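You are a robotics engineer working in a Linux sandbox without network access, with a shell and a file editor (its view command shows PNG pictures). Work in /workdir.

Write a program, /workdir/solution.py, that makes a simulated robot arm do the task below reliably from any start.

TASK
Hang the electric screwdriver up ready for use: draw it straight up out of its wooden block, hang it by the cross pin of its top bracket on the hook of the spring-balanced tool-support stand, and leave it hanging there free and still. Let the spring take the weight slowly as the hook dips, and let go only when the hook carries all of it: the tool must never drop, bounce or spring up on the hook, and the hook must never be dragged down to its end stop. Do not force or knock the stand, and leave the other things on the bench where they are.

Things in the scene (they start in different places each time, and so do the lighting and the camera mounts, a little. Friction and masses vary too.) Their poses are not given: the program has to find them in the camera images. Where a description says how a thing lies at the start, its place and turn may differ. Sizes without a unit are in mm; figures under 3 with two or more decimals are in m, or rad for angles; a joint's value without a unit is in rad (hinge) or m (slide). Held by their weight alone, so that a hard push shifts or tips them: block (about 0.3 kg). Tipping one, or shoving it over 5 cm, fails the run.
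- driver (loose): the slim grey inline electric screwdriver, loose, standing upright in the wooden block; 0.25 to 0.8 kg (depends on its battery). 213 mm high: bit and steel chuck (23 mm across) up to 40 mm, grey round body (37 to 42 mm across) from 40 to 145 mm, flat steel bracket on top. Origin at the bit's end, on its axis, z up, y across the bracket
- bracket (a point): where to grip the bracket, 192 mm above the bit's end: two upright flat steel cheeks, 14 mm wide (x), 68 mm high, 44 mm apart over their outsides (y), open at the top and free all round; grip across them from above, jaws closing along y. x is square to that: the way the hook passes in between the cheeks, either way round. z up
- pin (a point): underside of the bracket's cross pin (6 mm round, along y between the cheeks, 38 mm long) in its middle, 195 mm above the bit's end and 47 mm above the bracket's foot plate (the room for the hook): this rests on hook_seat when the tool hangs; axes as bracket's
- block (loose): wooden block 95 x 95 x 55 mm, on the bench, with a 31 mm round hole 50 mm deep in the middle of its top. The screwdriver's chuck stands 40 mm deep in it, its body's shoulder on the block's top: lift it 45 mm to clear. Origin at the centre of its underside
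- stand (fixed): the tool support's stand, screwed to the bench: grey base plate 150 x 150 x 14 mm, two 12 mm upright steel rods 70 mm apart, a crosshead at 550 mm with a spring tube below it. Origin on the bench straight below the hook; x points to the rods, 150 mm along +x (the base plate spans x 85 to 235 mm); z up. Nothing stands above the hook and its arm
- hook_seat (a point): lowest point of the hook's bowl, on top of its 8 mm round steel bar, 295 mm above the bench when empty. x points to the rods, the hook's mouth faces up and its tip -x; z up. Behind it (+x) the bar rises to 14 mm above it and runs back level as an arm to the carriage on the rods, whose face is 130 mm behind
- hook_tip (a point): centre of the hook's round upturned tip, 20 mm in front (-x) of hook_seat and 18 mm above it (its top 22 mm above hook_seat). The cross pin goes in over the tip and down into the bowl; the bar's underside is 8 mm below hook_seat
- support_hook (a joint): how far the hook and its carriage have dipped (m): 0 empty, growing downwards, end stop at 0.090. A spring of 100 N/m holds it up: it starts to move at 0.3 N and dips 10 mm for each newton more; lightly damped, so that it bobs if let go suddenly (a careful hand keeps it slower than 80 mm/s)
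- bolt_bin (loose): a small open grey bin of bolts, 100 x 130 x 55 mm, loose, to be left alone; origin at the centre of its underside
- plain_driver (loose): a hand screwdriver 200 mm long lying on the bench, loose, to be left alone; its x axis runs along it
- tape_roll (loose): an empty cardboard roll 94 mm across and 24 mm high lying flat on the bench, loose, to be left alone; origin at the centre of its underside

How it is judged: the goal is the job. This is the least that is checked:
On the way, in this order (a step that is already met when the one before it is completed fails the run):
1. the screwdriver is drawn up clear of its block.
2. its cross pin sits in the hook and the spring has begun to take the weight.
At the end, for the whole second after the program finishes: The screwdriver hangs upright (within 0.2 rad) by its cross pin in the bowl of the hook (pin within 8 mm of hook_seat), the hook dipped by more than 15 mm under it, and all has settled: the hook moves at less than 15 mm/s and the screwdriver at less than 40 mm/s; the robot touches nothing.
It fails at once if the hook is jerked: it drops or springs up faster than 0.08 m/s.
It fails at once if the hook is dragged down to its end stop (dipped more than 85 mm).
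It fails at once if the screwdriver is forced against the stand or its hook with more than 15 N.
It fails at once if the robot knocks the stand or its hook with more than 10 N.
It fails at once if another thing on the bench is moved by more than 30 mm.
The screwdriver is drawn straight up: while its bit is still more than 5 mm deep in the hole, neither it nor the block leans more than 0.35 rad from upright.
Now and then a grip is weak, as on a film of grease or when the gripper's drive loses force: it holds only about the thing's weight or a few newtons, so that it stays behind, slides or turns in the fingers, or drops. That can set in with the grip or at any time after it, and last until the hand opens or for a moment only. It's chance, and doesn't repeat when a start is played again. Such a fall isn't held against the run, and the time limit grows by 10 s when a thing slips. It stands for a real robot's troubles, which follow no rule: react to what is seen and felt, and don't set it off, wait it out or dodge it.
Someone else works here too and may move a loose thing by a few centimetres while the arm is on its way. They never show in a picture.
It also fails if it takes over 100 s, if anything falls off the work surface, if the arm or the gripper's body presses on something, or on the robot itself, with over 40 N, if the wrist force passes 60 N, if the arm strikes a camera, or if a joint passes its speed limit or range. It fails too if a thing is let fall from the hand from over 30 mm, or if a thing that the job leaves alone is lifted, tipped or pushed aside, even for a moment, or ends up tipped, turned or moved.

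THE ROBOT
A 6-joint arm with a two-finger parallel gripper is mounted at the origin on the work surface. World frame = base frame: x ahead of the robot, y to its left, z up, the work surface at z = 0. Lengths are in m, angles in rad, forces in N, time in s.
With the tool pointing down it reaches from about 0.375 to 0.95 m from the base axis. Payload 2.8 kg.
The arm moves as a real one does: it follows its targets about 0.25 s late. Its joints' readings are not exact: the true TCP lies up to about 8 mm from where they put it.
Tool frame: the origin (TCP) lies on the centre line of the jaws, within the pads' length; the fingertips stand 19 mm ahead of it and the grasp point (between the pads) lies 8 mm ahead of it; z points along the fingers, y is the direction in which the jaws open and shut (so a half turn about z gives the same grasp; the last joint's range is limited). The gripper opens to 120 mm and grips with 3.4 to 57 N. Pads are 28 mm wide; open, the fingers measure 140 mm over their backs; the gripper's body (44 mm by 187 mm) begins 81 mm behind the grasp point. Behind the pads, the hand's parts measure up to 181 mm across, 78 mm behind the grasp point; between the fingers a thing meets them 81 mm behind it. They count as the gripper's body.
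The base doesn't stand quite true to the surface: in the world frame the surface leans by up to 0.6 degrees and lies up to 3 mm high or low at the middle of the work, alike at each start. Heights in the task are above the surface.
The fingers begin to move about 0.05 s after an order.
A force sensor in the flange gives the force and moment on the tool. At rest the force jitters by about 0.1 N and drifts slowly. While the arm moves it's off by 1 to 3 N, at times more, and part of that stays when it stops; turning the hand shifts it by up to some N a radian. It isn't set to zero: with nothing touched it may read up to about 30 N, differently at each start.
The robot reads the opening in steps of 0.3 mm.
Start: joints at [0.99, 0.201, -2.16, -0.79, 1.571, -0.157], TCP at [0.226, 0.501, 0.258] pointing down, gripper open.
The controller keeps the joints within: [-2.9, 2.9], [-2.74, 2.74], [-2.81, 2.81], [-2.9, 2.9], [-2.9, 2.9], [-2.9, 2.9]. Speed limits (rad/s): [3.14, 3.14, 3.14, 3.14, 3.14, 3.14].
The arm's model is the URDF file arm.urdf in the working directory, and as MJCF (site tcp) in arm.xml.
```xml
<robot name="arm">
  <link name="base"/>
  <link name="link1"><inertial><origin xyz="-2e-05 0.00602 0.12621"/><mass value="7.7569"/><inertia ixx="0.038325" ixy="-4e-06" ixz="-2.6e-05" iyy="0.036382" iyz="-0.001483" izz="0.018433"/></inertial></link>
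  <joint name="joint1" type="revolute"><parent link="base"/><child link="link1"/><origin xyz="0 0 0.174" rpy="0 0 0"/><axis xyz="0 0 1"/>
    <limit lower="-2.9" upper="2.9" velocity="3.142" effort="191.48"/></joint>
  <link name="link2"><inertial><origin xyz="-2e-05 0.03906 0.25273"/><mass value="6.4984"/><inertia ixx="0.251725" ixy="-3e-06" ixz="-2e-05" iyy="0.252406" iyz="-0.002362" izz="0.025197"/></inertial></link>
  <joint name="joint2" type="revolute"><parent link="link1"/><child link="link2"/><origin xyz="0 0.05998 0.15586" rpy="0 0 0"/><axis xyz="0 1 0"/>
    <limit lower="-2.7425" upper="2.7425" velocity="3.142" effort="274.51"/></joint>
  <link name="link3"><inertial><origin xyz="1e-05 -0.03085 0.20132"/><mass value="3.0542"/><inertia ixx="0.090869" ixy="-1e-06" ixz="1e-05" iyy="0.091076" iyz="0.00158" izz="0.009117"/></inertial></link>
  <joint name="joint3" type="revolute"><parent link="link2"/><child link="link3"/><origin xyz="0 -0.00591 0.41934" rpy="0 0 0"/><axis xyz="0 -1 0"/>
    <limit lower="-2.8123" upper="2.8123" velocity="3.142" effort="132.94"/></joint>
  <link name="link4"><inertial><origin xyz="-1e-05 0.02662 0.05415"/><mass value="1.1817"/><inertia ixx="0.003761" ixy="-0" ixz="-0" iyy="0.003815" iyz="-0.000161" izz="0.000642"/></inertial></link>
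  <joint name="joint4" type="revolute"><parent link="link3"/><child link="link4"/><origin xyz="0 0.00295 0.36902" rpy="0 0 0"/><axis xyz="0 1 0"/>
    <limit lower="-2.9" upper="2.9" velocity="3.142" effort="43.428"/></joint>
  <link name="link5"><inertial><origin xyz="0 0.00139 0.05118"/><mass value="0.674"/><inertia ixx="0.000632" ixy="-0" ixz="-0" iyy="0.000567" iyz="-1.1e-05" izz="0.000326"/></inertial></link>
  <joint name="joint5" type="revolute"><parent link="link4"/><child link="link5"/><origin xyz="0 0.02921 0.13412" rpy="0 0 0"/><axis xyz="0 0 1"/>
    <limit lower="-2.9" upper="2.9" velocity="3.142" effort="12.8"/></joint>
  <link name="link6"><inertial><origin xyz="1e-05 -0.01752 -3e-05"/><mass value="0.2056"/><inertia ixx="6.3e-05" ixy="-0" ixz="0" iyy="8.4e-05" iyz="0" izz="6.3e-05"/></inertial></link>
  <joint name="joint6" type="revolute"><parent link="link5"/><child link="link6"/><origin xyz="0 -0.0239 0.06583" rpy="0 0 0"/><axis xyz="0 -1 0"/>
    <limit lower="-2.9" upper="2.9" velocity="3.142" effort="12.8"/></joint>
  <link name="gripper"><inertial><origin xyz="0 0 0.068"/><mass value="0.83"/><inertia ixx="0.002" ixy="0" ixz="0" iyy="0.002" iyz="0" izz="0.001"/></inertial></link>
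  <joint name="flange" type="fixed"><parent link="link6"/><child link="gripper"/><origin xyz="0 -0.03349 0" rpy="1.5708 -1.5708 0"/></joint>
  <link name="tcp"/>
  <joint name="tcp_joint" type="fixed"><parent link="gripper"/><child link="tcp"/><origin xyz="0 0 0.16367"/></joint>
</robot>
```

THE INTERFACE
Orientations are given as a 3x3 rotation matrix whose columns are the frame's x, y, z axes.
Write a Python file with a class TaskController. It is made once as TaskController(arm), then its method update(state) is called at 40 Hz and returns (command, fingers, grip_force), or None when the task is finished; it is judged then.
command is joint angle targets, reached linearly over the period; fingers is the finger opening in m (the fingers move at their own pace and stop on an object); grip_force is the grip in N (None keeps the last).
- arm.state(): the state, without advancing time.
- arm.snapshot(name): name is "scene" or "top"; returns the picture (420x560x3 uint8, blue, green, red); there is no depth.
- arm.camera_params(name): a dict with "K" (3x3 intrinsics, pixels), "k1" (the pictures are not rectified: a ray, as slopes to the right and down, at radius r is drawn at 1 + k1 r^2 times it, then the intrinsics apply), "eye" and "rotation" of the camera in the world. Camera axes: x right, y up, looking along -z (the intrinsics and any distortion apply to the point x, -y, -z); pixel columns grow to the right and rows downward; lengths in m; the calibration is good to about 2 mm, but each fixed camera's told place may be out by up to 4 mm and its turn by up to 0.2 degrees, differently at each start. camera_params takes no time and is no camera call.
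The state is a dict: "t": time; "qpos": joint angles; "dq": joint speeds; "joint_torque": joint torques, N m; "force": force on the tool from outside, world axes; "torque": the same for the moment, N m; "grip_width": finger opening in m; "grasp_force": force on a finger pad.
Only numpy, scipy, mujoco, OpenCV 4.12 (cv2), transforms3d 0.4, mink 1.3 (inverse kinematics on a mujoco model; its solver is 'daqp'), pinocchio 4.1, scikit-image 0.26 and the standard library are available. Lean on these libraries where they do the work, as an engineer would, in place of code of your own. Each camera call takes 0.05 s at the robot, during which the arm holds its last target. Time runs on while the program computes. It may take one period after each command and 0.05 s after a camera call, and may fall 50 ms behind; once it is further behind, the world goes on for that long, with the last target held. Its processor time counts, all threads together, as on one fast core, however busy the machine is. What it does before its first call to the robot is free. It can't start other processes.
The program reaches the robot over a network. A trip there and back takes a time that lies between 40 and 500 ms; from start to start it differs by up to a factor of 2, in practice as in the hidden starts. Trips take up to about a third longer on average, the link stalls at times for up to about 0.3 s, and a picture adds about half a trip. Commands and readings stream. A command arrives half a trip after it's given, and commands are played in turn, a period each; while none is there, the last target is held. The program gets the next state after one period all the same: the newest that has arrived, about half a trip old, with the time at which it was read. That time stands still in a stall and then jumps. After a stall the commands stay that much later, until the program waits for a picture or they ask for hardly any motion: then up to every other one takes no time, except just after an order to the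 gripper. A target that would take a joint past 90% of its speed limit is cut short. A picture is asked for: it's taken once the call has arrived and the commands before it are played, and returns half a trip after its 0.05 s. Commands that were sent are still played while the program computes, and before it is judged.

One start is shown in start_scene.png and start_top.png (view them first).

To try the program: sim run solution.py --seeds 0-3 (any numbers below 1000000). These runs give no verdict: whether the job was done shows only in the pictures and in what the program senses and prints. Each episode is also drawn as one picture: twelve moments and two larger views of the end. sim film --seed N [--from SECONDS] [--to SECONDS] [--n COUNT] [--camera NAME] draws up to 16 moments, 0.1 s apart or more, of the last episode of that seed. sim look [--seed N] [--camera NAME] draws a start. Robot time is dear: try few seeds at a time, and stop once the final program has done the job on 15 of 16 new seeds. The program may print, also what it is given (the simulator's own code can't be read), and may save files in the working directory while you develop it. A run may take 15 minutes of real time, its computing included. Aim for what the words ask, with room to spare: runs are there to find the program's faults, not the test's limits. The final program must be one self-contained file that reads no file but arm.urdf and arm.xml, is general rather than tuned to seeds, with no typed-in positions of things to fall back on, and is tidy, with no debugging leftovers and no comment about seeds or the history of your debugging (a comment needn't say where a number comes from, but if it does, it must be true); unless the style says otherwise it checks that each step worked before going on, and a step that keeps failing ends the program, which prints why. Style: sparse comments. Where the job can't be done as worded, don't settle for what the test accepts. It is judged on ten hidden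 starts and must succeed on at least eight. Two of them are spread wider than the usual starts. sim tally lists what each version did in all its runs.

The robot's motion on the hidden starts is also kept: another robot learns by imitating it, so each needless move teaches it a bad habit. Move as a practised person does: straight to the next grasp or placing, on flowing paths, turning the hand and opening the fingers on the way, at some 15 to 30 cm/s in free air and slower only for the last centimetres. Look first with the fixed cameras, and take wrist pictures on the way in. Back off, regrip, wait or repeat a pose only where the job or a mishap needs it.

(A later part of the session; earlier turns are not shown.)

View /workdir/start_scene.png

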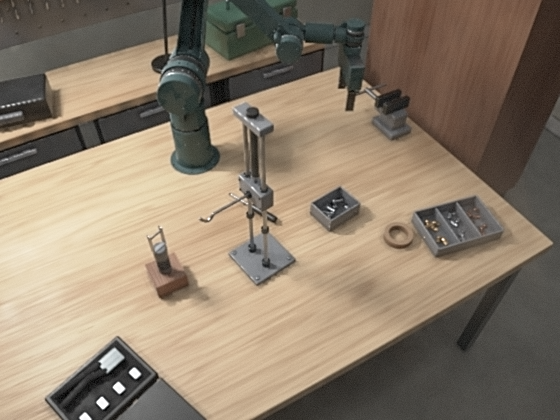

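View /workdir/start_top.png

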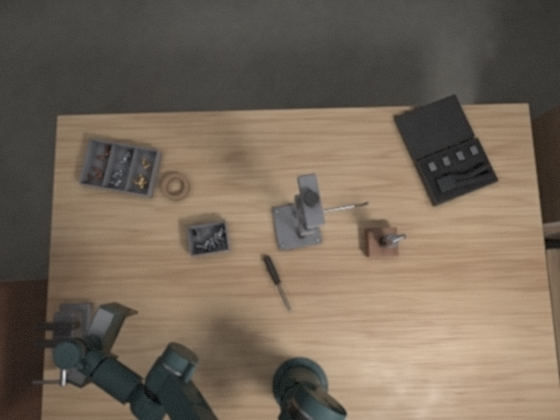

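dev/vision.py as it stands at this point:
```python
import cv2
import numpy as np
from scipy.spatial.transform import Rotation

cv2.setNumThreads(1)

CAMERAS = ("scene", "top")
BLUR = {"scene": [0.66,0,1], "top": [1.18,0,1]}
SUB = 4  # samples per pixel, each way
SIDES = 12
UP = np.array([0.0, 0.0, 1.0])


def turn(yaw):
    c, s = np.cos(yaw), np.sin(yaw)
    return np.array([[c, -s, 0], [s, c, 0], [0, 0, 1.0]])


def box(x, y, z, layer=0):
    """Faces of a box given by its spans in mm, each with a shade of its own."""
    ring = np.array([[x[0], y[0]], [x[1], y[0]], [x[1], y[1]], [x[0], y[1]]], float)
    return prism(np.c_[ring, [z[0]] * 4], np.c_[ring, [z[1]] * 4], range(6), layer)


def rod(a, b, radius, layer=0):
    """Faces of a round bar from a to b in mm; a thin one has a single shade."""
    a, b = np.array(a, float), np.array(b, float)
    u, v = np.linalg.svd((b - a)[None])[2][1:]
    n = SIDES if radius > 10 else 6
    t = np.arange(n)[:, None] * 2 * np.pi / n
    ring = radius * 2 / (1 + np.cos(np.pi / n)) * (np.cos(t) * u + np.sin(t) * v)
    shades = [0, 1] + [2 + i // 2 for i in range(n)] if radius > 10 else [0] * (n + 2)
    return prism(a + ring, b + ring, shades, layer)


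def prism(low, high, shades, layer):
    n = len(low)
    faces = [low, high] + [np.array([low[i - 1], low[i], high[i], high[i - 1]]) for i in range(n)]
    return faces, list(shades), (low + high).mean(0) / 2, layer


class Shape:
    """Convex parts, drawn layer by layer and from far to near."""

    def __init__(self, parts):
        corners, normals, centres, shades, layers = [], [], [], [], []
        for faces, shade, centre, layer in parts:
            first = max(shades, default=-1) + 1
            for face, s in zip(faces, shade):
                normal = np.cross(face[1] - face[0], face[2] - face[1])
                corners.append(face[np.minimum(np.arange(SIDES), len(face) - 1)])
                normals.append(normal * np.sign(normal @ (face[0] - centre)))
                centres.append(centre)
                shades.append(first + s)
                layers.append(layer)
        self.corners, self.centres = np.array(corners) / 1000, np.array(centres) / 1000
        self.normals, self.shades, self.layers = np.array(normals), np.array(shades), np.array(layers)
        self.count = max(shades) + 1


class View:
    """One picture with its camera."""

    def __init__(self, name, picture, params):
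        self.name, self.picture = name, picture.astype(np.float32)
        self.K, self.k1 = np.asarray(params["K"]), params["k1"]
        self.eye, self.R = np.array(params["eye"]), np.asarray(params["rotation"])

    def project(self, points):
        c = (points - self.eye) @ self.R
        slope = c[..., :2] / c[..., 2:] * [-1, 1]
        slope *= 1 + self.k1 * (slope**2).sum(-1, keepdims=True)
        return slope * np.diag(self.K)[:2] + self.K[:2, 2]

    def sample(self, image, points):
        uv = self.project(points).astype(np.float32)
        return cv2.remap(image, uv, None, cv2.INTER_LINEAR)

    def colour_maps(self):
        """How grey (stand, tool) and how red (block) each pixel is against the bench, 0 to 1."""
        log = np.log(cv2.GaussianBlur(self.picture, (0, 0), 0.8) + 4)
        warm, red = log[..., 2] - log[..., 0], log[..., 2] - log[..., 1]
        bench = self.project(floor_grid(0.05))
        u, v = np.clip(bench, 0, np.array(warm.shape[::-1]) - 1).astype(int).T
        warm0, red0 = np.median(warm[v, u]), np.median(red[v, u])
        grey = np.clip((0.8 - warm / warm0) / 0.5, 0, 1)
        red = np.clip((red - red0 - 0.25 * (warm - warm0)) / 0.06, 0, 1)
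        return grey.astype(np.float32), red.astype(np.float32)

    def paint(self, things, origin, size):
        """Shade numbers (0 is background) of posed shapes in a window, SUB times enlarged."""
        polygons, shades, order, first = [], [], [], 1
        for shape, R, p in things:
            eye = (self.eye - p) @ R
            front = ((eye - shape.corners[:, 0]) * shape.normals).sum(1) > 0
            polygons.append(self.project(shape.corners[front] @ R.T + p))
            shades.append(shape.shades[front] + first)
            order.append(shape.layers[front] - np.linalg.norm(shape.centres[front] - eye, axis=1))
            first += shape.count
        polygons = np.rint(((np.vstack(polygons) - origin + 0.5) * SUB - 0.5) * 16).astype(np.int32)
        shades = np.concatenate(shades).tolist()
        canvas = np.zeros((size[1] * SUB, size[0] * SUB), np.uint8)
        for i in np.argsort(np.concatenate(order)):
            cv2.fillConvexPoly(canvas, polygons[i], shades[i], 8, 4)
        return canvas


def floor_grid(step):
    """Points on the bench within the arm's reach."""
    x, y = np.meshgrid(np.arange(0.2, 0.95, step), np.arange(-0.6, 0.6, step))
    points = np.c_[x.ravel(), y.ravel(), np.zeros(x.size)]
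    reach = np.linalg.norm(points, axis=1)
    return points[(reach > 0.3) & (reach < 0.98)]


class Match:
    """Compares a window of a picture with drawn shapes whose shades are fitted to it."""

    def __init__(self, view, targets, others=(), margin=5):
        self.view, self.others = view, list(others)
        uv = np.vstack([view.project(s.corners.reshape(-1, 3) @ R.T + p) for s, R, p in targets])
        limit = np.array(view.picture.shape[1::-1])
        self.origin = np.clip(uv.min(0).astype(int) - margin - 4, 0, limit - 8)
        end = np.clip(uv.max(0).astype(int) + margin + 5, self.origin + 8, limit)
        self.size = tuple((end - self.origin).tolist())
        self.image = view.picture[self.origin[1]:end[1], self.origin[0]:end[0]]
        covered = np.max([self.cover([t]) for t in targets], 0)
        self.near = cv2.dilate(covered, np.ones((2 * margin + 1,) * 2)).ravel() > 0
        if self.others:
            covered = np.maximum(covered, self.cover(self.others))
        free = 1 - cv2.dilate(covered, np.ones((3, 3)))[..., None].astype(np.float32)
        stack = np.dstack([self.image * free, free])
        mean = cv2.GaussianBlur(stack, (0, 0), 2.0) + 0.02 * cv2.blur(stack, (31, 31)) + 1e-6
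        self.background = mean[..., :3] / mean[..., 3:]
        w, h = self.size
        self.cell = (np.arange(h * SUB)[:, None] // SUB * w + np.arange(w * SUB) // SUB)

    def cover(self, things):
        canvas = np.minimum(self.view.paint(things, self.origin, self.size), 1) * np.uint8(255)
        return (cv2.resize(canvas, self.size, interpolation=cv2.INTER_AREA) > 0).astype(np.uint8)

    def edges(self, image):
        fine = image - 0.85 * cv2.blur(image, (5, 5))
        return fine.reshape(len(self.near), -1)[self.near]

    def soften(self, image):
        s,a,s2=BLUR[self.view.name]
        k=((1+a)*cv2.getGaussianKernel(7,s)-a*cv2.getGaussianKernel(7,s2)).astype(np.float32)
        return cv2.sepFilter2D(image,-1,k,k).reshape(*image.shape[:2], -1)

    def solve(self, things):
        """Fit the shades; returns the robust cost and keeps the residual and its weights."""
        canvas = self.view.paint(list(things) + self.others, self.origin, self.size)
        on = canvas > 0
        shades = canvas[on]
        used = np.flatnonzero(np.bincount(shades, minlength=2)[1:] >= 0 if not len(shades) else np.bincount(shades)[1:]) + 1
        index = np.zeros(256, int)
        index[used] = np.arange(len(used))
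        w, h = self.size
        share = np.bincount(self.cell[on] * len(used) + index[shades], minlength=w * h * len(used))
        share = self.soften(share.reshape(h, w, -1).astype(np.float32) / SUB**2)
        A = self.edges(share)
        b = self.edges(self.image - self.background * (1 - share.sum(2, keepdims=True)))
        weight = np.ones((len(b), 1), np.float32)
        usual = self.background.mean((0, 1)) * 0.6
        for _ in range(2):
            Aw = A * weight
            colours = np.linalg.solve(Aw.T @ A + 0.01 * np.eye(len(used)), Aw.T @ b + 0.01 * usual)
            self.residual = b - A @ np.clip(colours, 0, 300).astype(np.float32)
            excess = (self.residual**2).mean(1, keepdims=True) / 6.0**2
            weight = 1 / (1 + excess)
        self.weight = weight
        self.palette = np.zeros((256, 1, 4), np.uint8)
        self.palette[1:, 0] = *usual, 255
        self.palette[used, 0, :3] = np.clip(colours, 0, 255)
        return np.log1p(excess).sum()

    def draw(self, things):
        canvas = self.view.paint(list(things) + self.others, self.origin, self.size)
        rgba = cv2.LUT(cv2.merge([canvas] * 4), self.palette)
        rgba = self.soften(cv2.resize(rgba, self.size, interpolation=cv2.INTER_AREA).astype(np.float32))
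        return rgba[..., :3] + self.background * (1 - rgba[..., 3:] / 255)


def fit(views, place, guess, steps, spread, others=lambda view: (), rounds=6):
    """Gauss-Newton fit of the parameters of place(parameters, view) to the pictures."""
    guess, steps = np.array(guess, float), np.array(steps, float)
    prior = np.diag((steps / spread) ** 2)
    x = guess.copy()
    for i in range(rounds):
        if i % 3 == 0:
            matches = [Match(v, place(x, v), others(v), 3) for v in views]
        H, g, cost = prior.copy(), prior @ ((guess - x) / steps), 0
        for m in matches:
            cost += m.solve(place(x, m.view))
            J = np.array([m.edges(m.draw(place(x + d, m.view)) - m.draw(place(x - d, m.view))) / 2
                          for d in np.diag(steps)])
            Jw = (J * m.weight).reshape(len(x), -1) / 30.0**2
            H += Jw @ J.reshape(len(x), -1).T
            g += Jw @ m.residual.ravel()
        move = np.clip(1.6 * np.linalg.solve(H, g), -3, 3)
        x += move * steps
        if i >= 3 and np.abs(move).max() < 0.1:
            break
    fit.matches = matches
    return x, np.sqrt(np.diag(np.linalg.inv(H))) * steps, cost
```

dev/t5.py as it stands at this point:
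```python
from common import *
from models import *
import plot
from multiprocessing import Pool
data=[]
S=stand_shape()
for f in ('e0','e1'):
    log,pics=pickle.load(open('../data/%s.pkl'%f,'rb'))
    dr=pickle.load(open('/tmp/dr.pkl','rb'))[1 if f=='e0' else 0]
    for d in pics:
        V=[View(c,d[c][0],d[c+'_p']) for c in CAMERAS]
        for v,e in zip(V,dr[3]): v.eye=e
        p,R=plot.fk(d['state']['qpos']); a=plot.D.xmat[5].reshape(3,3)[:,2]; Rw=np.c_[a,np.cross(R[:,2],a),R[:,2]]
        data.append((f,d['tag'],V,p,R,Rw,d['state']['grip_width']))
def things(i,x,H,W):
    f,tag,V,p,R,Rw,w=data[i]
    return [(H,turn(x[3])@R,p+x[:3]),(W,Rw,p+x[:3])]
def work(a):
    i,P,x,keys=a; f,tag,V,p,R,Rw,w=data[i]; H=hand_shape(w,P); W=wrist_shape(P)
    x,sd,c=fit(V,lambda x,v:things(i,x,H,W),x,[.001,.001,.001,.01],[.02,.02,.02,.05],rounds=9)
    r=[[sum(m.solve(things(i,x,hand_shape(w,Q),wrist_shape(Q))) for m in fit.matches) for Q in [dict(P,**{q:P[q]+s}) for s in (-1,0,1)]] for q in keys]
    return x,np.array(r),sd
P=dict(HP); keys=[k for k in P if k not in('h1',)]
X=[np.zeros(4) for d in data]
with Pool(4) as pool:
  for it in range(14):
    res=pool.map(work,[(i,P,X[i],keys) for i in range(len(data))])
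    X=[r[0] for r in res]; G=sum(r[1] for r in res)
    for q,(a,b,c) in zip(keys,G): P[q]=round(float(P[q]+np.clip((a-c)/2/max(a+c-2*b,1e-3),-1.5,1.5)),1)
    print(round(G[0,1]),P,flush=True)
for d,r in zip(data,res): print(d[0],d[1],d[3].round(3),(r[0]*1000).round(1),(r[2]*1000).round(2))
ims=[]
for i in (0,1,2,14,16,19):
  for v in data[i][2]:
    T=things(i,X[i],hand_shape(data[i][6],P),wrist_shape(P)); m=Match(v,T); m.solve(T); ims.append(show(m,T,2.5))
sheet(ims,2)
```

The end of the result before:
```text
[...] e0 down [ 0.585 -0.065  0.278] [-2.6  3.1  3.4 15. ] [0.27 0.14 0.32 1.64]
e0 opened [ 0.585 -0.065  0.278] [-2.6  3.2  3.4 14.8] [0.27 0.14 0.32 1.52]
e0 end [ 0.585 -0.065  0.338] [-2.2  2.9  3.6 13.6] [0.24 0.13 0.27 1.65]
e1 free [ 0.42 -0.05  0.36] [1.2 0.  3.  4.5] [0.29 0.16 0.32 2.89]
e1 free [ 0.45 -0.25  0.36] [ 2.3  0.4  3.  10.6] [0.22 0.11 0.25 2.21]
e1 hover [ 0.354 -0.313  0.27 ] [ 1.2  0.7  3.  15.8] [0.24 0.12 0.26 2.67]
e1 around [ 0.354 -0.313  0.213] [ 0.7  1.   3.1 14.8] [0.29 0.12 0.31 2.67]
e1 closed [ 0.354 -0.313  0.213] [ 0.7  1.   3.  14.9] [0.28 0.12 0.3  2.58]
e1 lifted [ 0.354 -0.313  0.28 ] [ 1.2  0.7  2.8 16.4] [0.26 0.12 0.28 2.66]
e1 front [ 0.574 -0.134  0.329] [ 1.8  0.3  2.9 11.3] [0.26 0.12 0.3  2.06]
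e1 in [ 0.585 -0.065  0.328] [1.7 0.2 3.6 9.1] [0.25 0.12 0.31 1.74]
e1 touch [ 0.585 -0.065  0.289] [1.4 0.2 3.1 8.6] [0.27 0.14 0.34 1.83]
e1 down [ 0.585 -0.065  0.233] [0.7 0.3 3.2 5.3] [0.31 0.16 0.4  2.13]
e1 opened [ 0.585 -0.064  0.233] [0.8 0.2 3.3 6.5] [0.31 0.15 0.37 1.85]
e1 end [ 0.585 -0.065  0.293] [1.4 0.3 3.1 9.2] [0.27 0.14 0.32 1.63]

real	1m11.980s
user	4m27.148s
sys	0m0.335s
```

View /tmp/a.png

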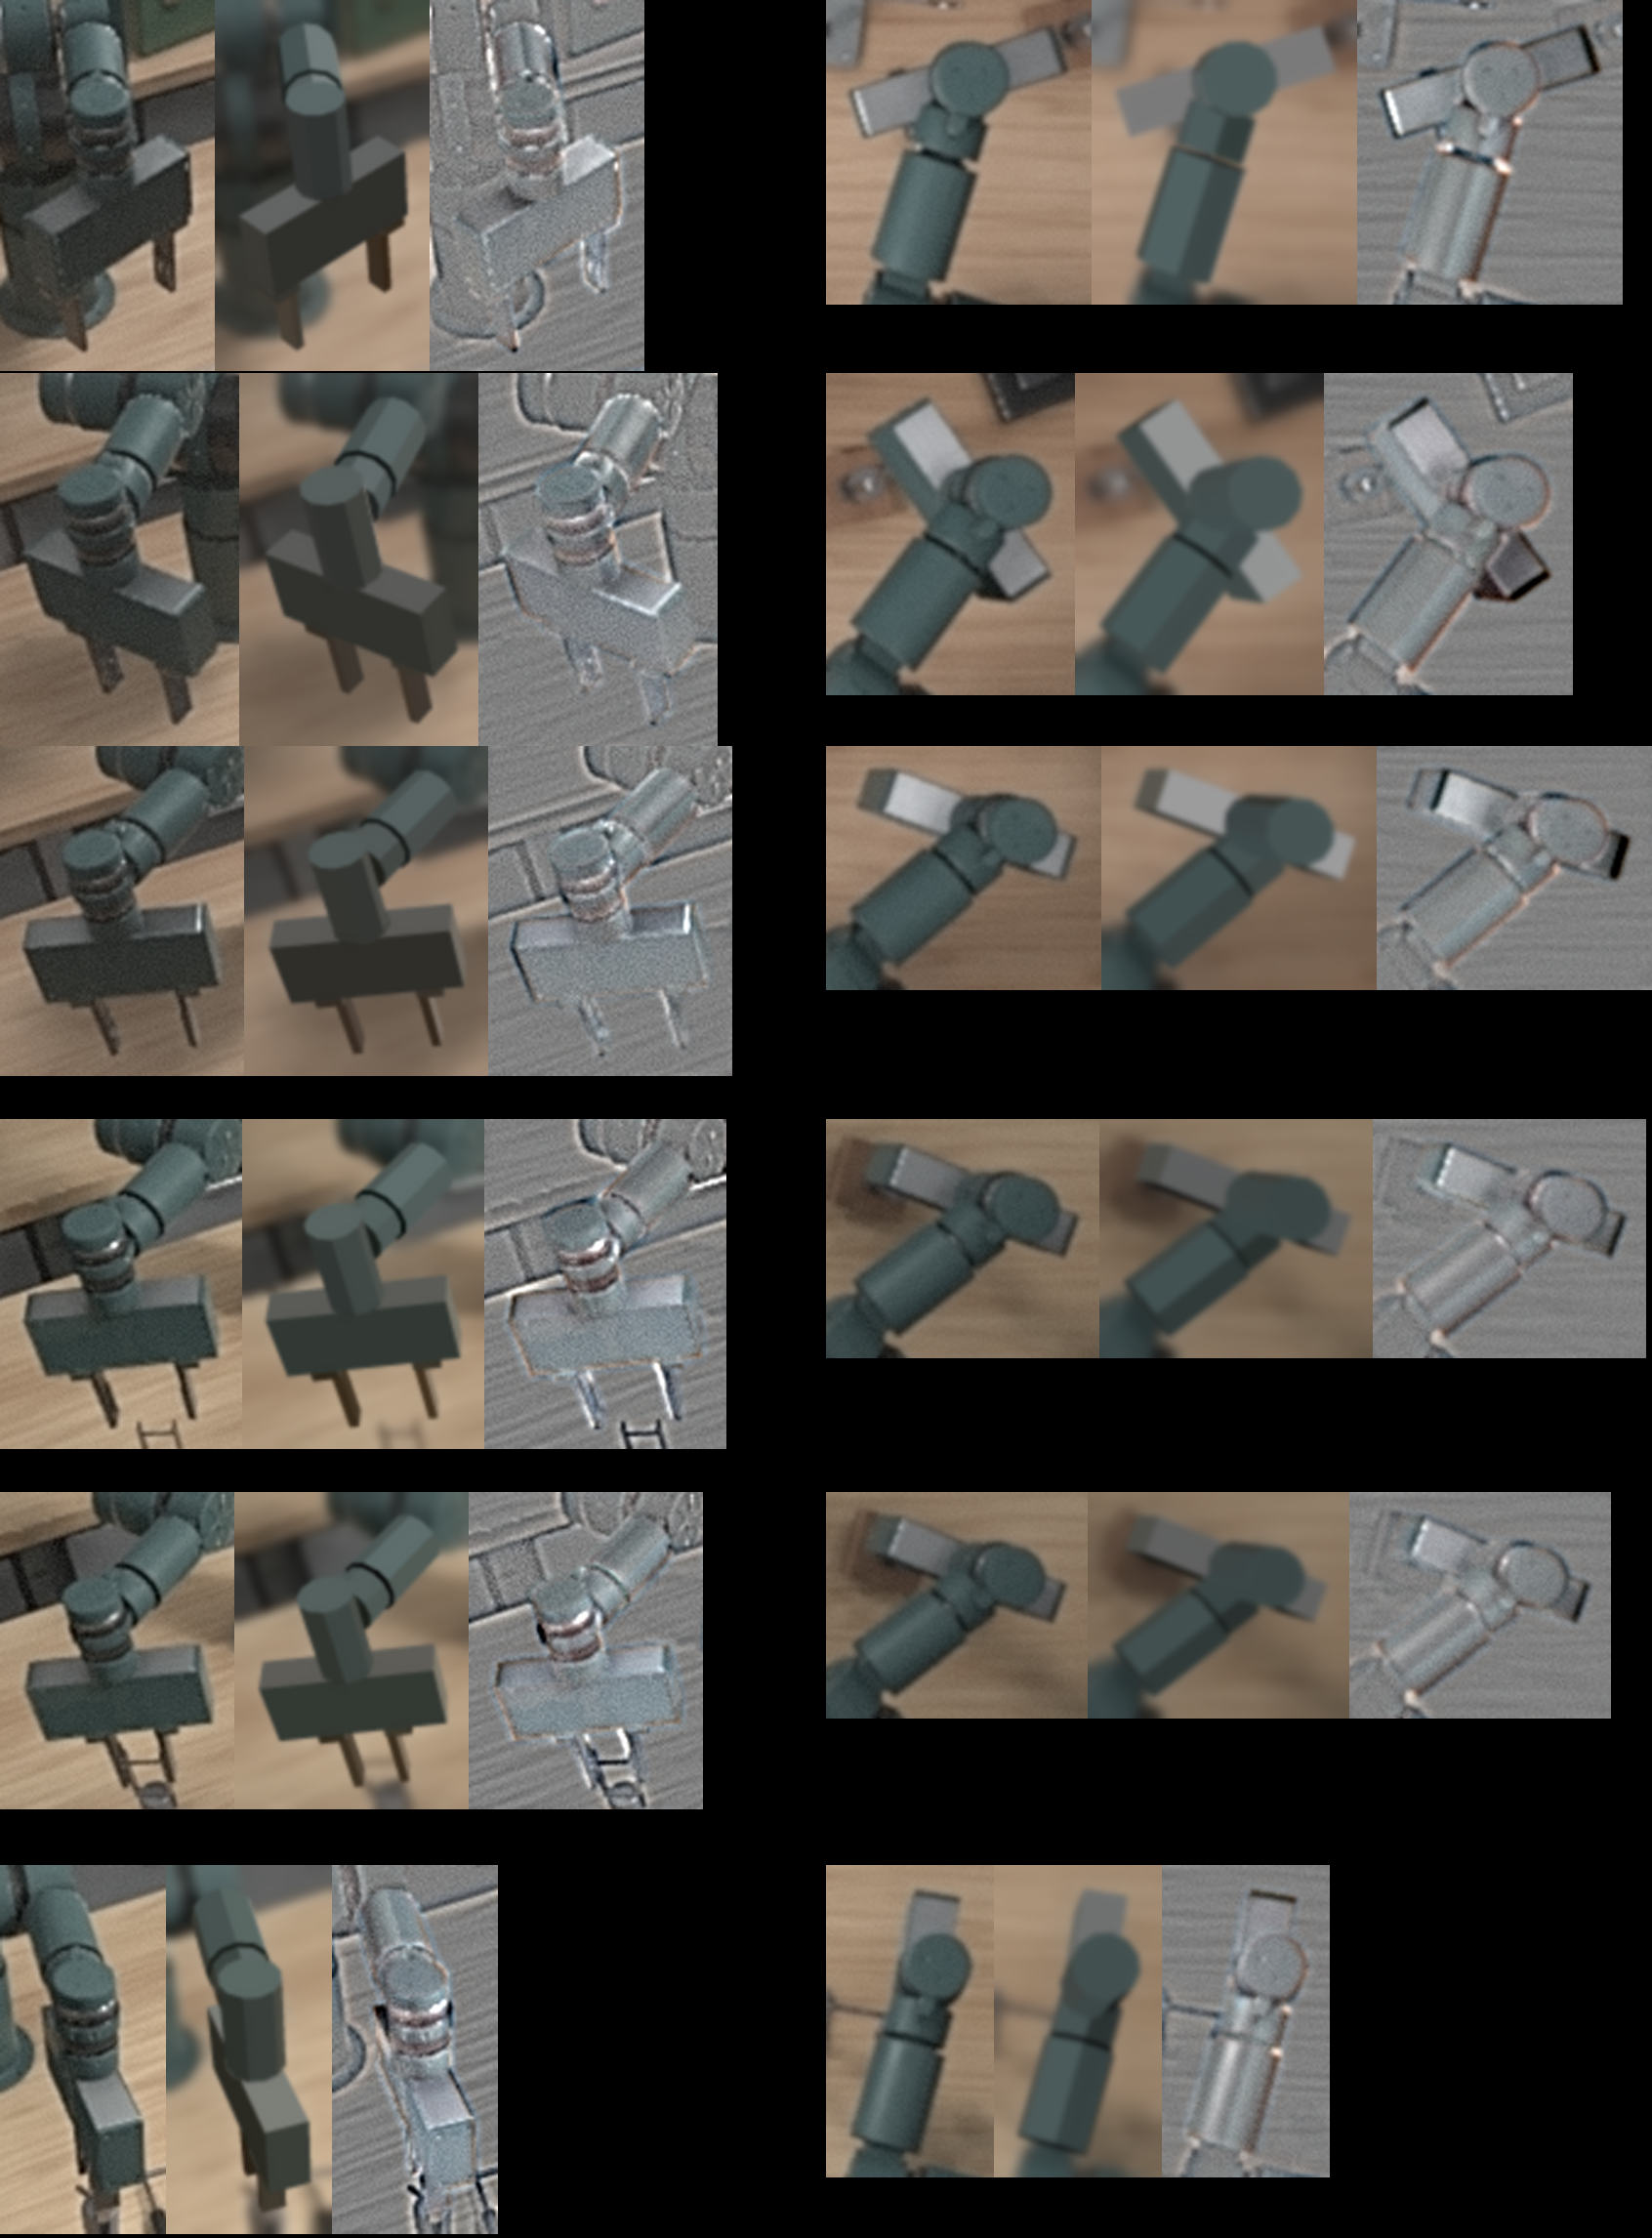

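```bash
cd /workdir/dev; cat > vision.py <<'E'
import cv2
import numpy as np
from scipy.spatial.transform import Rotation

cv2.setNumThreads(1)

CAMERAS = ("scene", "top")
BLUR = {"scene": 0.66, "top": 1.18}  # pixels
SUB = 4  # drawn samples per pixel, each way
SIDES = 12
UP = np.array([0.0, 0.0, 1.0])


def turn(yaw, pitch=0.0):
    """Rotation about z, then about the turned y axis."""
    c, s, cp, sp = np.cos(yaw), np.sin(yaw), np.cos(pitch), np.sin(pitch)
    return np.array([[c * cp, -s, c * sp], [s * cp, c, s * sp], [-sp, 0, cp]])


# ---------------------------------------------------------------- shapes (mm)

def prism(low, high, shades):
    sides = [np.array([low[i - 1], low[i], high[i], high[i - 1]]) for i in range(len(low))]
    return [low, high] + sides, list(shades), (low + high).mean(0) / 2


def box(x, y, z):
    ring = np.array([[x[0], y[0]], [x[1], y[0]], [x[1], y[1]], [x[0], y[1]]], float)
    return prism(np.c_[ring, [z[0]] * 4], np.c_[ring, [z[1]] * 4], range(6))


def rod(a, b, radius, end_radius=None):
    """A round bar; a thin one has one shade all over."""
    a, b = np.array(a, float), np.array(b, float)
    u, v = np.linalg.svd((b - a)[None])[2][1:]
    n = SIDES if radius > 10 else 6
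    t = np.arange(n)[:, None] * 2 * np.pi / n
    ring = 2 / (1 + np.cos(np.pi / n)) * (np.cos(t) * u + np.sin(t) * v)
    shades = [0, 1] + [2 + i // 2 for i in range(n)] if radius > 10 else [0] * (n + 2)
    return prism(a + radius * ring, b + (end_radius or radius) * ring, shades)


def post(x, y, heights, radii):
    return [rod((x, y, a), (x, y, b), r) for a, b, r in zip(heights, heights[1:], radii)]


class Shape:
    """Convex parts whose faces are numbered by shade."""

    def __init__(self, parts):
        corners, centres, shades = [], [], []
        for faces, numbers, centre in parts:
            first = max(shades, default=-1) + 1
            corners += [face[np.minimum(np.arange(SIDES), len(face) - 1)] for face in faces]
            centres += [centre] * len(faces)
            shades += [first + n for n in numbers]
        self.corners, self.centres = np.array(corners) / 1000, np.array(centres) / 1000
        self.shades, self.count = np.array(shades), max(shades) + 1
        a, b, c = self.corners[:, :3].transpose(1, 0, 2)
        normals = np.cross(b - a, c - b)
        self.normals = normals * np.sign((normals * (a - self.centres)).sum(1, keepdims=True))


# ---------------------------------------------------------------- pictures

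class View:
    """One picture with its camera. A thing in it is a tuple (shape, rotation, position)."""

    def __init__(self, name, picture, params):
        self.name, self.picture = name, picture.astype(np.float32)
        self.K, self.k1 = np.asarray(params["K"]), params["k1"]
        self.eye, self.R = np.array(params["eye"]), np.asarray(params["rotation"])

    def project(self, points):
        c = (points.reshape(-1, 3) - self.eye) @ self.R
        x, y = -c[:, 0] / c[:, 2], c[:, 1] / c[:, 2]
        scale = 1 + self.k1 * (x * x + y * y)
        uv = np.stack([x * scale * self.K[0, 0] + self.K[0, 2], y * scale * self.K[1, 1] + self.K[1, 2]], 1)
        return uv.reshape(*points.shape[:-1], 2)

    def sample(self, image, points):
        return cv2.remap(image, self.project(points).astype(np.float32), None, cv2.INTER_LINEAR)

    @cached_property
    def colours(self):
        """How grey (stand, tool) and how red (block) each pixel is against the bench, 0 to 1."""
        log = np.log(cv2.GaussianBlur(self.picture, (0, 0), 0.8) + 4)
        warm, red = log[..., 2] - log[..., 0], log[..., 2] - log[..., 1]
        warm0, red0 = (np.median(self.sample(m, floor_grid(0.05)[None])) for m in (warm, red))
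        return (np.clip((0.8 - warm / warm0) / 0.5, 0, 1),
                np.clip((red - red0 - 0.25 * (warm - warm0)) / 0.06, 0, 1))

    def paint(self, things, origin, size):
        """Shade numbers (0 is background) in a window, SUB times enlarged."""
        polygons, shades, order, first = [], [], [], 1
        for shape, R, p in things:
            front = (((self.eye - p) @ R - shape.corners[:, 0]) * shape.normals).sum(1) > 0
            polygons.append(shape.corners[front] @ R.T + p)
            shades.append(shape.shades[front] + first)
            # The cameras look down, so higher and nearer parts hide the others.
            centres = shape.centres[front] @ R.T + p - self.eye
            order.append(centres[:, 2] - 0.3 * np.hypot(centres[:, 0], centres[:, 1]))
            first += shape.count
        polygons = (self.project(np.vstack(polygons)) - origin + 0.5) * SUB - 0.5
        inside = ((polygons.max(1) > 0) & (polygons.min(1) < np.multiply(size, SUB))).all(1)
        polygons, shades = np.rint(polygons * 16).astype(np.int32), np.concatenate(shades).tolist()
        canvas = np.zeros((size[1] * SUB, size[0] * SUB), np.uint8)
        order = np.argsort(np.concatenate(order), kind="stable")
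        for i in order[inside[order]]:
            cv2.fillConvexPoly(canvas, polygons[i], shades[i], cv2.LINE_8, 4)
        return canvas


def floor_grid(step):
    """Points on the bench within the arm's reach."""
    x, y = np.meshgrid(np.arange(0.15, 0.95, step), np.arange(-0.65, 0.65, step))
    points = np.c_[x.ravel(), y.ravel(), np.zeros(x.size)]
    reach = np.linalg.norm(points, axis=1)
    return points[(reach > 0.3) & (reach < 0.95)]


class Match:
    """Compares the edges round some targets in a picture with drawn shapes, whose shades it fits."""

    def __init__(self, view, targets, others=(), coarse=False):
        self.view, self.others, self.coarse = view, list(others), coarse
        margin = 4 if coarse else 3
        uv = np.vstack([view.project(s.corners.reshape(-1, 3) @ R.T + p) for s, R, p in targets])
        limit = np.array(view.picture.shape[1::-1])
        self.origin = np.clip(uv.min(0).astype(int) - margin - 4, 0, limit - 16)
        end = np.clip(uv.max(0).astype(int) + margin + 5, self.origin + 16, limit)
        self.size = w, h = tuple((end - self.origin).tolist())
        self.image = view.picture[self.origin[1]:end[1], self.origin[0]:end[0]]
        self.cell = np.arange(h * SUB)[:, None] // SUB * w + np.arange(w * SUB) // SUB
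        covered = np.max([self.cover([t]) for t in targets], 0)
        self.near = np.flatnonzero(cv2.dilate(covered, np.ones((2 * margin + 1,) * 2)))
        if self.others:
            covered |= self.cover(self.others)
        free = 1 - cv2.dilate(covered, np.ones((5, 5) if coarse else (3, 3)))[..., None].astype(np.float32)
        stack = np.dstack([self.image * free, free])
        mean = cv2.GaussianBlur(stack, (0, 0), 2.0) + 0.02 * cv2.blur(stack, (31, 31)) + 1e-6
        self.background = mean[..., :3] / mean[..., 3:]

    def cover(self, things):
        canvas = np.minimum(self.view.paint(things, self.origin, self.size), 1) * np.uint8(255)
        return (cv2.resize(canvas, self.size, interpolation=cv2.INTER_AREA) > 0).astype(np.uint8)

    def edges(self, image):
        if self.coarse:
            image = cv2.blur(image, (3, 3))
        fine = image - 0.85 * cv2.blur(image, (9, 9) if self.coarse else (5, 5))
        return fine.reshape(self.size[0] * self.size[1], -1)[self.near]

    def soften(self, image):
        return cv2.GaussianBlur(image, (5, 5), BLUR[self.view.name]).reshape(*image.shape[:2], -1)

    def cost(self, things):
        """Robust mismatch after fitting the shades; keeps the residual and its weights."""
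        canvas = self.view.paint(list(things) + self.others, self.origin, self.size)
        on = canvas > 0
        used = np.flatnonzero(np.bincount(canvas[on], minlength=2) + (np.arange(max(canvas.max(), 1) + 1) == 1))
        index = np.zeros(256, int)
        index[used] = np.arange(len(used))
        w, h = self.size
        share = np.bincount(self.cell[on] * len(used) + index[canvas[on]], minlength=w * h * len(used))
        share = self.soften(share.reshape(h, w, -1).astype(np.float32) / SUB**2)
        A = self.edges(share)
        b = self.edges(self.image - self.background * (1 - share.sum(2, keepdims=True)))
        usual, ridge = 0.6 * self.background.mean((0, 1)), 0.003
        self.weight = np.ones((len(b), 1), np.float32)
        for _ in range(2):
            Aw = A * self.weight
            colours = np.linalg.solve(Aw.T @ A + ridge * np.eye(len(used)), Aw.T @ b + ridge * usual)
            self.residual = b - A @ np.clip(colours, 0, 300).astype(np.float32)
            excess = (self.residual**2).mean(1, keepdims=True) / (10.0 if self.coarse else 7.0) ** 2
            self.weight = 1 / (1 + excess)
        self.palette = np.zeros((256, 1, 4), np.uint8)
        self.palette[1:, 0] = *usual, 255
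        self.palette[used, 0, :3] = np.clip(colours, 0, 255)
        return np.log1p(excess).sum()

    def draw(self, things):
        canvas = self.view.paint(list(things) + self.others, self.origin, self.size)
        rgba = cv2.LUT(cv2.merge([canvas] * 4), self.palette)
        rgba = self.soften(cv2.resize(rgba, self.size, interpolation=cv2.INTER_AREA).astype(np.float32))
        return rgba[..., :3] + self.background * (1 - rgba[..., 3:] / 255)


def fit(views, place, guess, steps, spread, others=lambda view: (), stages=(True, False)):
    """Gauss-Newton fit of x so that the things place(x, view) match the pictures."""
    guess, steps = np.array(guess, float), np.array(steps, float)
    prior = np.diag((steps / spread) ** 2)
    x = guess.copy()
    for coarse in stages:
        matches = [Match(v, place(x, v), others(v), coarse) for v in views]
        for i in range(5):
            if i % 3 == 0:
                slopes = [None] * len(views)
            H, g = prior.copy(), prior @ ((guess - x) / steps)
            for k, m in enumerate(matches):
                m.cost(place(x, m.view))
                if slopes[k] is None:
                    slopes[k] = np.array([m.edges(m.draw(place(x + d, m.view)) - m.draw(place(x - d, m.view))) / 2
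                                          for d in np.diag(steps)])
                J = slopes[k].reshape(len(x), -1)
                Jw = (slopes[k] * m.weight).reshape(len(x), -1) / 30.0**2
                H += Jw @ J.T
                g += Jw @ m.residual.ravel()
            move = np.clip(1.4 * np.linalg.solve(H, g), -3, 3)
            x += move * steps
            if np.abs(move).max() < (0.3 if coarse else 0.1):
                break
    fit.matches = matches
    return x
E
sed -i '1i from functools import cached_property\n' vision.py
cat > models.py <<'E'
from vision import *
def stand_shape(dip=0):
    parts=[box((-65,85),(-75,75),(0,14)),box((-18.6,18.6),(-53.6,53.6),(528,547.6)),box((-18.4,18.4),(-50.3,50.3),(277.4,333.2)),
           rod((-20,0,304.5),(-28,0,304.5),8)]
    parts+=post(0,0,(361,445,528),(8.6,8.6))+post(0,0,(547.6,560.4),(15,))
    for y in (-35,35):
        parts+=post(0,y,(14,32,100,172,184,277,333,339,435,528),(10,6,6,10,6,0,9,6,6))
    parts=[p for p in parts if np.ptp(p[0][0],axis=0).max()>0]
    path=[(-28,304.5),(-62,304.5),(-96,304.5),(-133,304.5),(-142,293),(0-150,291),(-159.5,295),(-169,310)]
    parts+=[rod((a[0],0,a[1]),(b[0],0,b[1]),4) for a,b in zip(path,path[1:])]
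    return Shape(parts)
DP=dict(rb=3,z0=14,rc=11.5,r0=18.5,r1=20,r2=20,z1=52,z2=95,zc=40)
def driver_shape(P=DP,nose=True):
    g=type('g',(),P)
    parts=post(0,0,(0,g.z0,g.zc),(g.rb,g.rc)) if nose else []
    parts+=post(0,0,(g.zc,g.z1,g.z2,145),(g.r0,g.r1,g.r2))+[box((-7,7),(-19,19),(145,148)),rod((0,-19,198),(0,19,198),3)]
    parts+=[box((-7,7),y,z) for y in((-22,-19),(19,22)) for z in ((145,183),(183,213))]
    return Shape(parts)
BLOCK=Shape([box((-47.5,47.5),(-47.5,47.5),(0,55))])
HP=dict(hx=20.6,hy=92.7,cap=88,h0=-159,h1=-78,nr=28.5,n1=-185,n2=-220,wr=28.1,w1=-259,ft=10,fx=12.7,f1=19,sl=29,s1=-65,sx=18.7,r5=27.6,r4=30.5,a4=65,a5=58,b4=153.4,lz=-219.5)
def hand_shape(w,P=HP):
    g=type('g',(),P); w=w*500
    parts=[box((-g.hx,g.hx),y,(g.h0,g.h1)) for y in((-g.hy,-g.cap),(-g.cap,g.cap),(g.cap,g.hy))]+post(0,0,(g.h0,g.n1,g.n2,g.w1),(g.nr,g.nr,g.wr))
    for s in (-1,1):
        parts+=[box((-g.fx,g.fx),(s*w,s*(w+g.ft)),(g.s1,g.f1)),box((-g.sx,g.sx),(s*w,s*(w+g.sl)),(g.h1,g.s1))]
    return Shape(parts)
def wrist_shape(P=HP):
    g=type('g',(),P)
    return Shape([rod((-25,0,g.lz),(-g.a5,0,g.lz),g.r5),rod((-g.a4,0,g.lz),(-g.b4,0,g.lz),g.r4)])
LEAN=Rotation.from_rotvec([-.0012,.0055,0]).as_matrix()
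def bench(x,y,z,yaw):
    return LEAN@turn(yaw),LEAN@(np.array([x-.55,y,z]))+[.55,0,0]
E
python3 - <<'E'
s=open('t5.py').read()
s=s.replace("    return [(H,turn(x[3])@R,p+x[:3]),(W,Rw,p+x[:3])]","    T=Rotation.from_rotvec(x[4]*Rw[:,0]+x[5]*Rw[:,1]).as_matrix(); o=p+x[:3]+(T-np.eye(3))@R[:,2]*.14\n    return [(H,T@turn(x[3])@R,o),(W,T@Rw,o)]")
s=s.replace("x,sd,c=fit(V,lambda x,v:things(i,x,H,W),x,[.001,.001,.001,.01],[.02,.02,.02,.05],rounds=9)","x=fit(V,lambda x,v:things(i,x,H,W),x,[.001,.001,.001,.01,.01,.01],[.02,.02,.02,.05,.05,.05],stages=(False,)); sd=x")
s=s.replace('m.solve','m.cost').replace("np.zeros(4)","np.zeros(6)").replace("('h1',)","('f1',)").replace(",(r[2]*1000).round(2)","").replace("range(14)","range(10)").replace("for i in (0,1,2,14,16,19)","for i in (1,14,19)").replace("2.5))","3))")
s=s.replace("ims=[]\n","print(np.mean(X[1:12],0)*1000,np.mean(X[13:],0)*1000)\nims=[]\n")
open('t5.py','w').write(s)
E
export OPENBLAS_NUM_THREADS=1; time python3 t5.py
```

View /tmp/a.png

```text
101775 {'hx': 20.9, 'hy': 92.8, 'cap': 88.0, 'h0': -158.4, 'h1': -77.9, 'nr': 28.4, 'n1': -186.5, 'n2': -221.5, 'wr': 27.8, 'w1': -258.6, 'ft': 10.1, 'fx': 12.8, 'f1': 19, 'sl': 28.9, 's1': -64.6, 'sx': 18.8, 'r5': 28.5, 'r4': 30.7, 'a4': 66.1, 'a5': 59.5, 'b4': 153.4, 'lz': -220.5}
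99254 {'hx': 20.9, 'hy': 92.8, 'cap': 88.1, 'h0': -158.7, 'h1': -78.0, 'nr': 28.7, 'n1': -188.0, 'n2': -223.0, 'wr': 27.8, 'w1': -259.1, 'ft': 10.1, 'fx': 12.9, 'f1': 19, 'sl': 28.9, 's1': -64.5, 'sx': 18.8, 'r5': 27.8, 'r4': 30.6, 'a4': 65.6, 'a5': 59.3, 'b4': 153.3, 'lz': -219.6}
98038 {'hx': 21.0, 'hy': 92.8, 'cap': 88.2, 'h0': -158.7, 'h1': -77.9, 'nr': 29.0, 'n1': -189.5, 'n2': -224.5, 'wr': 27.8, 'w1': -259.0, 'ft': 10.2, 'fx': 12.9, 'f1': 19, 'sl': 28.9, 's1': -64.4, 'sx': 18.8, 'r5': 28.0, 'r4': 30.7, 'a4': 66.1, 'a5': 60.2, 'b4': 153.2, 'lz': -219.8}
97810 {'hx': 21.0, 'hy': 92.7, 'cap': 88.1, 'h0': -158.8, 'h1': -78.1, 'nr': 28.9, 'n1': -191.0, 'n2': -226.0, 'wr': 27.7, 'w1': -259.2, 'ft': 10.2, 'fx': 12.9, 'f1': 19, 'sl': 29.0, 's1': -64.4, 'sx': 18.7, 'r5': 27.7, 'r4': 30.6, 'a4': 65.8, 'a5': 60.1, 'b4': 153.4, 'lz': -219.3}
97208 {'hx': 21.1, 'hy': 92.7, 'cap': 88.1, 'h0': -158.8, 'h1': -78.1, 'nr': 29.0, 'n1': -191.5, 'n2': -226.5, 'wr': 27.7, 'w1': -259.1, 'ft': 10.2, 'fx': 12.9, 'f1': 19, 'sl': 29.0, 's1': -64.3, 'sx': 18.7, 'r5': 27.8, 'r4': 30.7, 'a4': 66.2, 'a5': 60.7, 'b4': 153.4, 'lz': -219.5}
97308 {'hx': 21.1, 'hy': 92.7, 'cap': 88.0, 'h0': -158.9, 'h1': -78.2, 'nr': 29.1, 'n1': -191.5, 'n2': -227.0, 'wr': 27.7, 'w1': -259.2, 'ft': 10.2, 'fx': 12.9, 'f1': 19, 'sl': 29.0, 's1': -64.3, 'sx': 18.6, 'r5': 27.6, 'r4': 30.6, 'a4': 66.0, 'a5': 60.5, 'b4': 153.5, 'lz': -219.3}
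97015 {'hx': 21.1, 'hy': 92.7, 'cap': 88.0, 'h0': -158.9, 'h1': -78.3, 'nr': 29.1, 'n1': -191.3, 'n2': -227.0, 'wr': 27.7, 'w1': -259.2, 'ft': 10.2, 'fx': 12.9, 'f1': 19, 'sl': 29.1, 's1': -64.2, 'sx': 18.6, 'r5': 27.7, 'r4': 30.6, 'a4': 66.2, 'a5': 60.8, 'b4': 153.5, 'lz': -219.4}
96982 {'hx': 21.1, 'hy': 92.7, 'cap': 87.9, 'h0': -159.0, 'h1': -78.3, 'nr': 29.1, 'n1': -191.7, 'n2': -227.0, 'wr': 27.7, 'w1': -259.3, 'ft': 10.2, 'fx': 12.9, 'f1': 19, 'sl': 29.0, 's1': -64.3, 'sx': 18.5, 'r5': 27.6, 'r4': 30.6, 'a4': 66.1, 'a5': 60.8, 'b4': 153.5, 'lz': -219.3}
96964 {'hx': 21.1, 'hy': 92.7, 'cap': 87.9, 'h0': -159.0, 'h1': -78.4, 'nr': 29.1, 'n1': -191.4, 'n2': -227.0, 'wr': 27.7, 'w1': -259.3, 'ft': 10.2, 'fx': 12.9, 'f1': 19, 'sl': 29.1, 's1': -64.2, 'sx': 18.4, 'r5': 27.6, 'r4': 30.6, 'a4': 66.2, 'a5': 60.9, 'b4': 153.5, 'lz': -219.3}
96936 {'hx': 21.1, 'hy': 92.7, 'cap': 88.0, 'h0': -159.1, 'h1': -78.4, 'nr': 29.1, 'n1': -191.7, 'n2': -227.1, 'wr': 27.7, 'w1': -259.4, 'ft': 10.2, 'fx': 12.9, 'f1': 19, 'sl': 29.2, 's1': -64.1, 'sx': 18.3, 'r5': 27.6, 'r4': 30.6, 'a4': 66.2, 'a5': 60.9, 'b4': 153.6, 'lz': -219.3}
e0 free [ 0.42 -0.05  0.36] [ -3.    3.7   0.3   1.2  -0.2 -17. ]
e0 free [ 0.45 -0.25  0.36] [-1.8  2.7 -1.9 12.3 -4.9 -0.3]
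e0 hover [ 0.354 -0.313  0.27 ] [-2.6  3.  -0.9 10.8 -4.7 -0.6]
e0 around [ 0.354 -0.313  0.213] [-2.9  3.1 -0.3 10.2 -3.1 -6.6]
e0 closed [ 0.354 -0.313  0.213] [-2.9  2.9 -0.3 10.1 -4.7 -7.9]
e0 lifted [ 0.354 -0.313  0.28 ] [-2.5  2.8 -1.  10.5 -6.2  0.6]
e0 front [ 0.574 -0.134  0.329] [ -3.2   2.8  -2.    7.1  -2.  -11.2]
e0 in [ 0.584 -0.065  0.328] [-2.7  3.1 -2.   4.6  1.5 -7.5]
e0 touch [ 0.585 -0.065  0.288] [-3.2  3.4 -2.3  7.1  2.6 -9.5]
e0 down [ 0.585 -0.065  0.278] [-3.2  3.3 -2.2  7.9  2.3 -9.8]
e0 opened [ 0.585 -0.065  0.278] [-3.   3.3 -2.1  7.3  3.  -6.7]
e0 end [ 0.585 -0.065  0.338] [-2.5  3.1 -2.   5.4  2.7 -5.2]
e1 free [ 0.42 -0.05  0.36] [ 0.5 -0.2 -2.6  4.7  7.5 -8.9]
e1 free [ 0.45 -0.25  0.36] [  2.1   0.2  -1.9   4.6   2.3 -10.6]
e1 hover [ 0.354 -0.313  0.27 ] [  1.5   0.6  -1.8   9.6   0.9 -12.8]
e1 around [ 0.354 -0.313  0.213] [  0.9   1.   -1.9   9.1   0.3 -13.6]
e1 closed [ 0.354 -0.313  0.213] [  0.9   1.   -2.1   8.1  -0.  -14.4]
e1 lifted [ 0.354 -0.313  0.28 ] [  1.4   0.5  -2.2   8.8  -1.2 -14.3]
e1 front [ 0.574 -0.134  0.329] [ 1.1  0.4 -2.1  8.8  6.1 -9.9]
e1 in [ 0.585 -0.065  0.328] [  0.7   0.6  -2.3   4.8   3.  -13.5]
e1 touch [ 0.585 -0.065  0.289] [  0.3   0.7  -2.4   5.9   1.7 -13.7]
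e1 down [ 0.585 -0.065  0.233] [ -0.1   0.8  -2.2   2.3   1.5 -14. ]
e1 opened [ 0.585 -0.064  0.233] [  0.    0.8  -2.1   3.2   3.  -12.6]
e1 end [ 0.585 -0.065  0.293] [  0.5   0.7  -2.6   7.3   3.4 -13.4]
[-2.77810399  3.05429955 -1.55117521  8.48772888 -1.22988327 -5.88302258] [  0.8605279    0.65244927  -2.13844178   6.59539257   1.91629702
 -12.97743401]

real	0m43.523s
user	2m37.472s
sys	0m0.539s
```

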